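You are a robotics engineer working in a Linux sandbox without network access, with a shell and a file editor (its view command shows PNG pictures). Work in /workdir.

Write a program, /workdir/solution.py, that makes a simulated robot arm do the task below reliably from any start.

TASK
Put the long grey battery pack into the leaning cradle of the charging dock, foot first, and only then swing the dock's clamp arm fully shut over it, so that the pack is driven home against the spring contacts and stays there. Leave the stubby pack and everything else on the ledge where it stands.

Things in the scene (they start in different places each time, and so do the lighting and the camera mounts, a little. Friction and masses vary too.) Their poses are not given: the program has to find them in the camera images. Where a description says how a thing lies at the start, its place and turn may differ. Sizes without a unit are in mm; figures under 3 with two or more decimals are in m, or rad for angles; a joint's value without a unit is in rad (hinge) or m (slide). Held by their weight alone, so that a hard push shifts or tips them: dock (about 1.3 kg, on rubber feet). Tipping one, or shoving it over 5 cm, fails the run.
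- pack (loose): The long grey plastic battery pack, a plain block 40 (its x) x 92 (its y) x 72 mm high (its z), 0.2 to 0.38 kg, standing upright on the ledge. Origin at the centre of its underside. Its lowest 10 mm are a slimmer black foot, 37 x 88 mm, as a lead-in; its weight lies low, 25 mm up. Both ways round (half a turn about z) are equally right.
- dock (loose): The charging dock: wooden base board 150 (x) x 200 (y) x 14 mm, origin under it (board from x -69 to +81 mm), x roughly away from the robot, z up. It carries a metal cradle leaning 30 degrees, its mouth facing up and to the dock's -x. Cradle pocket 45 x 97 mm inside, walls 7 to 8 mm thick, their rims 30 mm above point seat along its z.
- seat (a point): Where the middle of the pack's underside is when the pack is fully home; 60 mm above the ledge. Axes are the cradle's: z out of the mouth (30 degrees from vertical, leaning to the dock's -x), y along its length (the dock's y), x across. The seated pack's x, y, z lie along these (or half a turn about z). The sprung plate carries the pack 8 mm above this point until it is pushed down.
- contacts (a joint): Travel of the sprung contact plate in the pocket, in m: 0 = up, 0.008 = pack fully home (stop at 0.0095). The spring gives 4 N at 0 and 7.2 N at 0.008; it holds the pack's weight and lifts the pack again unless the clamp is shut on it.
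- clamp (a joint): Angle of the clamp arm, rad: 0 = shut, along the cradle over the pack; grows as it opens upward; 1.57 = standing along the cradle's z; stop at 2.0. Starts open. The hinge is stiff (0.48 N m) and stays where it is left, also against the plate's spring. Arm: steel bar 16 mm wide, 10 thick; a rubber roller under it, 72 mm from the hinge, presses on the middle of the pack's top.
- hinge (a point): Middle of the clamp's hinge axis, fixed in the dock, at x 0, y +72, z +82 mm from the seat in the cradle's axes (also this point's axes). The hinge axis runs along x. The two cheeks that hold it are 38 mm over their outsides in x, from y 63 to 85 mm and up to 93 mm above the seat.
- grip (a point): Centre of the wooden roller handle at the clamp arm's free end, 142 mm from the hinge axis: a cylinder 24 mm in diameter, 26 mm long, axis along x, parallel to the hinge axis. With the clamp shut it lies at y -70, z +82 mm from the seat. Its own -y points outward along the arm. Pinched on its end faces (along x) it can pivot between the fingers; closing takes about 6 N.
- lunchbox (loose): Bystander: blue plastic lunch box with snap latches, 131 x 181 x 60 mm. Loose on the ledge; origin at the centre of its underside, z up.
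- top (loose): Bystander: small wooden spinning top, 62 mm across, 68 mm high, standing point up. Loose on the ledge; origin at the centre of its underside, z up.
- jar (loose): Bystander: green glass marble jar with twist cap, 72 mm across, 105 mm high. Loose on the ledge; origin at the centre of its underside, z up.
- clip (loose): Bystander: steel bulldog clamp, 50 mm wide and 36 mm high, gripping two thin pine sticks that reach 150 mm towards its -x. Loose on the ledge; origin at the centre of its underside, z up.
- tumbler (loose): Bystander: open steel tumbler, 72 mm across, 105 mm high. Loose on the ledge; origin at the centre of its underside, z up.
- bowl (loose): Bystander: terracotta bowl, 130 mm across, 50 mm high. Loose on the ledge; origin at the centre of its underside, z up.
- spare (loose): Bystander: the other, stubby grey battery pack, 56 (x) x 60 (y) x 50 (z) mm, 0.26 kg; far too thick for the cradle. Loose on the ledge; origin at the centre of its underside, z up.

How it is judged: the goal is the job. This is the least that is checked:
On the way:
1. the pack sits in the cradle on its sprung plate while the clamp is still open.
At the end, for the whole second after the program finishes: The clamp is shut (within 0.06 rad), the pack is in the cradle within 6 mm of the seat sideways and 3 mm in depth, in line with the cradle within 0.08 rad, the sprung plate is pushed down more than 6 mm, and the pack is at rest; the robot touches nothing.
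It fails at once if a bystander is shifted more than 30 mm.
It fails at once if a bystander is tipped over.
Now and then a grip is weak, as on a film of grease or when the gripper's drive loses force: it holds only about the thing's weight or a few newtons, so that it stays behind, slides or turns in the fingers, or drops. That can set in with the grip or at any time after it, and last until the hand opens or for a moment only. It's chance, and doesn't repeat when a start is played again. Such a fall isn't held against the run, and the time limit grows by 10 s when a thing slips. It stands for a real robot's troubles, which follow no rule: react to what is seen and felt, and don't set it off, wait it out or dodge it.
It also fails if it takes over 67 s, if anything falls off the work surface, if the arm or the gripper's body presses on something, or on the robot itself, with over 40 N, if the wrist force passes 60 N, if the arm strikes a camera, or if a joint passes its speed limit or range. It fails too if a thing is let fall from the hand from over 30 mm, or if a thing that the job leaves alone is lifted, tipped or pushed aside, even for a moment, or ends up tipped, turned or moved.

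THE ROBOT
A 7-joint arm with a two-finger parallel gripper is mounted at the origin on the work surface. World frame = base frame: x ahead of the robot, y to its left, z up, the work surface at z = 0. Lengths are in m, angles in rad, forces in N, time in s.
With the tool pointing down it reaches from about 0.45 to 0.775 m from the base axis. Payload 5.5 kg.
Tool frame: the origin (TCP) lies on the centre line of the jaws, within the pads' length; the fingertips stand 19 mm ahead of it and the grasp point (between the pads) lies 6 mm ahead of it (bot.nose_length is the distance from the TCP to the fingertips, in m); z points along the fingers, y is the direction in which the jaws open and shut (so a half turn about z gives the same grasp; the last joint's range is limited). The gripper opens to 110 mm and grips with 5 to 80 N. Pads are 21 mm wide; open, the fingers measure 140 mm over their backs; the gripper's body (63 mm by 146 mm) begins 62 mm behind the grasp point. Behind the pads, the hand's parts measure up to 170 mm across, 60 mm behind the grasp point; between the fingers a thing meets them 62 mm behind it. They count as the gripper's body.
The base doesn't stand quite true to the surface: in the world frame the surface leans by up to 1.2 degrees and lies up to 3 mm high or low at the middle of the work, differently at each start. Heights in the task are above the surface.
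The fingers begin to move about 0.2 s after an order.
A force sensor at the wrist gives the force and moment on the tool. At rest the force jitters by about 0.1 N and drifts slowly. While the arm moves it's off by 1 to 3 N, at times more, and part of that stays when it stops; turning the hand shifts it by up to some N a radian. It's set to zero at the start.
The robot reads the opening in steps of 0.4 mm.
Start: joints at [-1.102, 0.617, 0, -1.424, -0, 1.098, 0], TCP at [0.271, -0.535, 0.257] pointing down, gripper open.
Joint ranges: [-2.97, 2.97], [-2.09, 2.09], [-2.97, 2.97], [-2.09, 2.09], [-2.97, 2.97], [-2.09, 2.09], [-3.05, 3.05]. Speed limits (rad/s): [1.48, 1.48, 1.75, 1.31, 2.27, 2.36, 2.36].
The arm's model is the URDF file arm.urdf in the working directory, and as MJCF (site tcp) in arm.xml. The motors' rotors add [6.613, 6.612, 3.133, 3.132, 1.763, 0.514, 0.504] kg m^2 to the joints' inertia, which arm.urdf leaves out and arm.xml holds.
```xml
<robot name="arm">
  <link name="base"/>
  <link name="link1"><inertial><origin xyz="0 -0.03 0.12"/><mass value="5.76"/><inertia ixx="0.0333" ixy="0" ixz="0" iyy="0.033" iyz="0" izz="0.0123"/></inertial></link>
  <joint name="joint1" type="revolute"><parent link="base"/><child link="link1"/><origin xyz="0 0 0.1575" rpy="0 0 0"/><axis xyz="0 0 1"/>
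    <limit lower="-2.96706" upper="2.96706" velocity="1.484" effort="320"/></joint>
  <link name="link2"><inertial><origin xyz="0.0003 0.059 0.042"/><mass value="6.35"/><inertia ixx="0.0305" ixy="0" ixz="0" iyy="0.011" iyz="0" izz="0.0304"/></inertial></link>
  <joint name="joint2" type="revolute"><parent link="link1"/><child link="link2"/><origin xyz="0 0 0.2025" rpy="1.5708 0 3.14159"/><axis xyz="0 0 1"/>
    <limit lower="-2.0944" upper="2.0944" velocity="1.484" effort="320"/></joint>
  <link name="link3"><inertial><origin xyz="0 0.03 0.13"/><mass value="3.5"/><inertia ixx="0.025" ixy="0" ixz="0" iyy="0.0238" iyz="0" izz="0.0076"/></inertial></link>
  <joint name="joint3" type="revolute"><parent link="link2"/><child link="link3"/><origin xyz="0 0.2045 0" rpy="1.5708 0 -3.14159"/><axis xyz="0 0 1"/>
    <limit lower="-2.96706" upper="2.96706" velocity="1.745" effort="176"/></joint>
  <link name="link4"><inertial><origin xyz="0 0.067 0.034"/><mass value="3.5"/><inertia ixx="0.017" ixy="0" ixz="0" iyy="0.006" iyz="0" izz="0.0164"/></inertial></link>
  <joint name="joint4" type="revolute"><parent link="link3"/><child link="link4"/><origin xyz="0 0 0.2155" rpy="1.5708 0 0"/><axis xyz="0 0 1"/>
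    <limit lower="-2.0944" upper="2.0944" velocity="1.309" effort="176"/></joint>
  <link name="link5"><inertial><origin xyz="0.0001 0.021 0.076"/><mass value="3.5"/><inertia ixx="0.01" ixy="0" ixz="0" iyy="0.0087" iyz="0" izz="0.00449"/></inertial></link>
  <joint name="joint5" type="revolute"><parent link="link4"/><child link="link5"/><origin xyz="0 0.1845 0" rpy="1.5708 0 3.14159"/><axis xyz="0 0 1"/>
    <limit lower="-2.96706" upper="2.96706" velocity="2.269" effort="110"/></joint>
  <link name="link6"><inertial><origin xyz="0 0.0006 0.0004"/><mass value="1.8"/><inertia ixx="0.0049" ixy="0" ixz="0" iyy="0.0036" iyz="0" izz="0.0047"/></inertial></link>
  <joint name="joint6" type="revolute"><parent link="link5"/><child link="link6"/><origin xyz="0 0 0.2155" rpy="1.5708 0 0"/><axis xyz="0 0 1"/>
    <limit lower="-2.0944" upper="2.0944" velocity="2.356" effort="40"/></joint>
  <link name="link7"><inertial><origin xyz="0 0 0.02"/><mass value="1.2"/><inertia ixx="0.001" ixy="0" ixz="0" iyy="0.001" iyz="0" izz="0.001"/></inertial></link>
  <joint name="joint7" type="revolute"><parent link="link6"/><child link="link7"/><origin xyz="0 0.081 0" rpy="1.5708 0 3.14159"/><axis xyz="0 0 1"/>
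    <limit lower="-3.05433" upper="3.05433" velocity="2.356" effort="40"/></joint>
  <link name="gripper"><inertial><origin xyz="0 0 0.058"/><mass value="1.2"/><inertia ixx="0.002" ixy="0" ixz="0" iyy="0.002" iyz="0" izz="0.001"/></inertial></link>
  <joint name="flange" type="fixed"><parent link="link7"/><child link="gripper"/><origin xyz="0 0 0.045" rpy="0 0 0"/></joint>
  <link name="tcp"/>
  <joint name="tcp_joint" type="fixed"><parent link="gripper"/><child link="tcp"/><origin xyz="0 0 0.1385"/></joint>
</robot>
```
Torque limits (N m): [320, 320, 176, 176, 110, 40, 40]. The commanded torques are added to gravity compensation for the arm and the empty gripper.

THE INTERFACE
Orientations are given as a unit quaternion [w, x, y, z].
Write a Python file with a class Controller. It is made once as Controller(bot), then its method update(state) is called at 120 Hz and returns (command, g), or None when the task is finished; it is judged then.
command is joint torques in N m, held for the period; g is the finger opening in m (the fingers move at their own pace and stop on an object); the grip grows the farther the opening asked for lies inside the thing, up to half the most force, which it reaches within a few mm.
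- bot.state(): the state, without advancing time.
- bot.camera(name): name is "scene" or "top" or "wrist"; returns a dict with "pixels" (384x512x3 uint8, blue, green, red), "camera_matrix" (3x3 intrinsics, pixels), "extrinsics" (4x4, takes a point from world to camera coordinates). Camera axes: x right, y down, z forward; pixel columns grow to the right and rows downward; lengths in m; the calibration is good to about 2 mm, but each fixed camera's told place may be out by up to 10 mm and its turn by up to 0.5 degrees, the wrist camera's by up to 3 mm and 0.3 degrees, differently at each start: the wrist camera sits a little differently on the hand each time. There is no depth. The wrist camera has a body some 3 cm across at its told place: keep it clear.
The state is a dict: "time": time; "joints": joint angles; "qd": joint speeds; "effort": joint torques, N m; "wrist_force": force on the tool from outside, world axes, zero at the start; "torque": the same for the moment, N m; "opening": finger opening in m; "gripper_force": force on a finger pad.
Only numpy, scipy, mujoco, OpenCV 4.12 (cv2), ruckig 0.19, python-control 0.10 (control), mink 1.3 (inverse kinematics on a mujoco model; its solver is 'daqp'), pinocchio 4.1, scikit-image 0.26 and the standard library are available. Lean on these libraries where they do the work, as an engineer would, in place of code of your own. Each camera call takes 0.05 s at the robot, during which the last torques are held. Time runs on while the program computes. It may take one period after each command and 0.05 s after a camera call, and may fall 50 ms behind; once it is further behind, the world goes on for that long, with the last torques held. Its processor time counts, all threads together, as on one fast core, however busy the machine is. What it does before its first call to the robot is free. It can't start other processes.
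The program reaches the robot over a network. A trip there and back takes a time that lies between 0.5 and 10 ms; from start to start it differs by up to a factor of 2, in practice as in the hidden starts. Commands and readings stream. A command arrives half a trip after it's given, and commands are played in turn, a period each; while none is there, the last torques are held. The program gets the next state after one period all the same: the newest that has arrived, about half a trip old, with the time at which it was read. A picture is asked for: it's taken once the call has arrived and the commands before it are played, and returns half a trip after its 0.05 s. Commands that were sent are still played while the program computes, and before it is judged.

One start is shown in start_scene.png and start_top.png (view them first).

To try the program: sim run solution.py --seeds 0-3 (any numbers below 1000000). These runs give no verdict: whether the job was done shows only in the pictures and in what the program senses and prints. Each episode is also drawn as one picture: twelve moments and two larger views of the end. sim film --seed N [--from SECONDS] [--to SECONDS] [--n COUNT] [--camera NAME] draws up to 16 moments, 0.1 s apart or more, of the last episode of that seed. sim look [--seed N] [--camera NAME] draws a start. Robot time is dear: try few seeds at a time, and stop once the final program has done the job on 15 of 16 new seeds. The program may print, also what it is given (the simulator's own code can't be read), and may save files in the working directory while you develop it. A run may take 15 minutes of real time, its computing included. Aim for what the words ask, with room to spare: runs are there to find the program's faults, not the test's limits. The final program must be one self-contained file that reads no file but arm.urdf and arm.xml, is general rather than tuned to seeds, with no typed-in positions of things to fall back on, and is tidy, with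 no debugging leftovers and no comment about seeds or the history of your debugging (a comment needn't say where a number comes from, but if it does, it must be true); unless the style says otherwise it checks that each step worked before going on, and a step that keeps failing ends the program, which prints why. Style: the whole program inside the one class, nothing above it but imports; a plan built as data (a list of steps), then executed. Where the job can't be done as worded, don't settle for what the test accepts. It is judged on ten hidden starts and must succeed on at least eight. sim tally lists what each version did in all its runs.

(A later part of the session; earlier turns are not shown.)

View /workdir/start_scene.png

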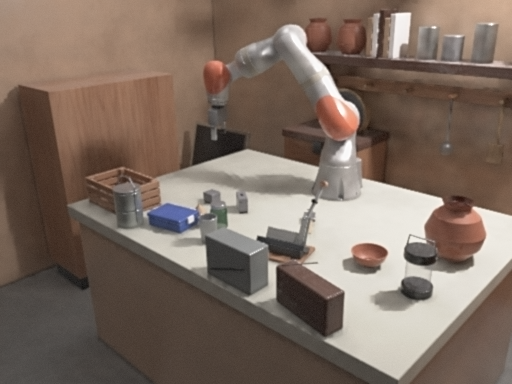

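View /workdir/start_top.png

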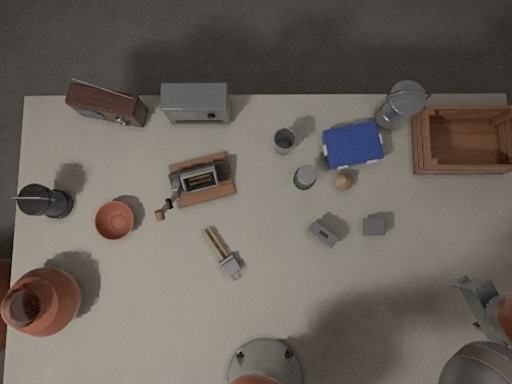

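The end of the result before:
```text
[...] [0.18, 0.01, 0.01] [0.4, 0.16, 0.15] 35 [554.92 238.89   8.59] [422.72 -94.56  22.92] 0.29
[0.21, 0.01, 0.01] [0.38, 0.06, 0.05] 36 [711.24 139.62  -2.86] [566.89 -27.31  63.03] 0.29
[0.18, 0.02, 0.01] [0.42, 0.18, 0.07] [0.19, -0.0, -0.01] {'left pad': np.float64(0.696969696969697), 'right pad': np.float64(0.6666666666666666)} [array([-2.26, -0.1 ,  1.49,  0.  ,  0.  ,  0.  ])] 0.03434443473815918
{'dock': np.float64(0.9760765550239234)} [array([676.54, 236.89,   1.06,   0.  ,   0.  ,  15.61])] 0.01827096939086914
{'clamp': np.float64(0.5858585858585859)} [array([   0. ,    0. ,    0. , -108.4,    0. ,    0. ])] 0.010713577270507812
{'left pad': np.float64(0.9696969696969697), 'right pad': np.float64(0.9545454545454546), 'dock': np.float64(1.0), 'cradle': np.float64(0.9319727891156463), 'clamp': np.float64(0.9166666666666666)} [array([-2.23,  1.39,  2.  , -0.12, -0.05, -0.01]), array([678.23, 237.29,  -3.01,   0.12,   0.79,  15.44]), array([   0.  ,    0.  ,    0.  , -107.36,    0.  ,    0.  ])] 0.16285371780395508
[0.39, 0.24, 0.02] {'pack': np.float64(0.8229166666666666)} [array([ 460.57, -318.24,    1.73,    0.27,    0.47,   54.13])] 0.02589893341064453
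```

View /workdir/m4.png

View /workdir/m.png

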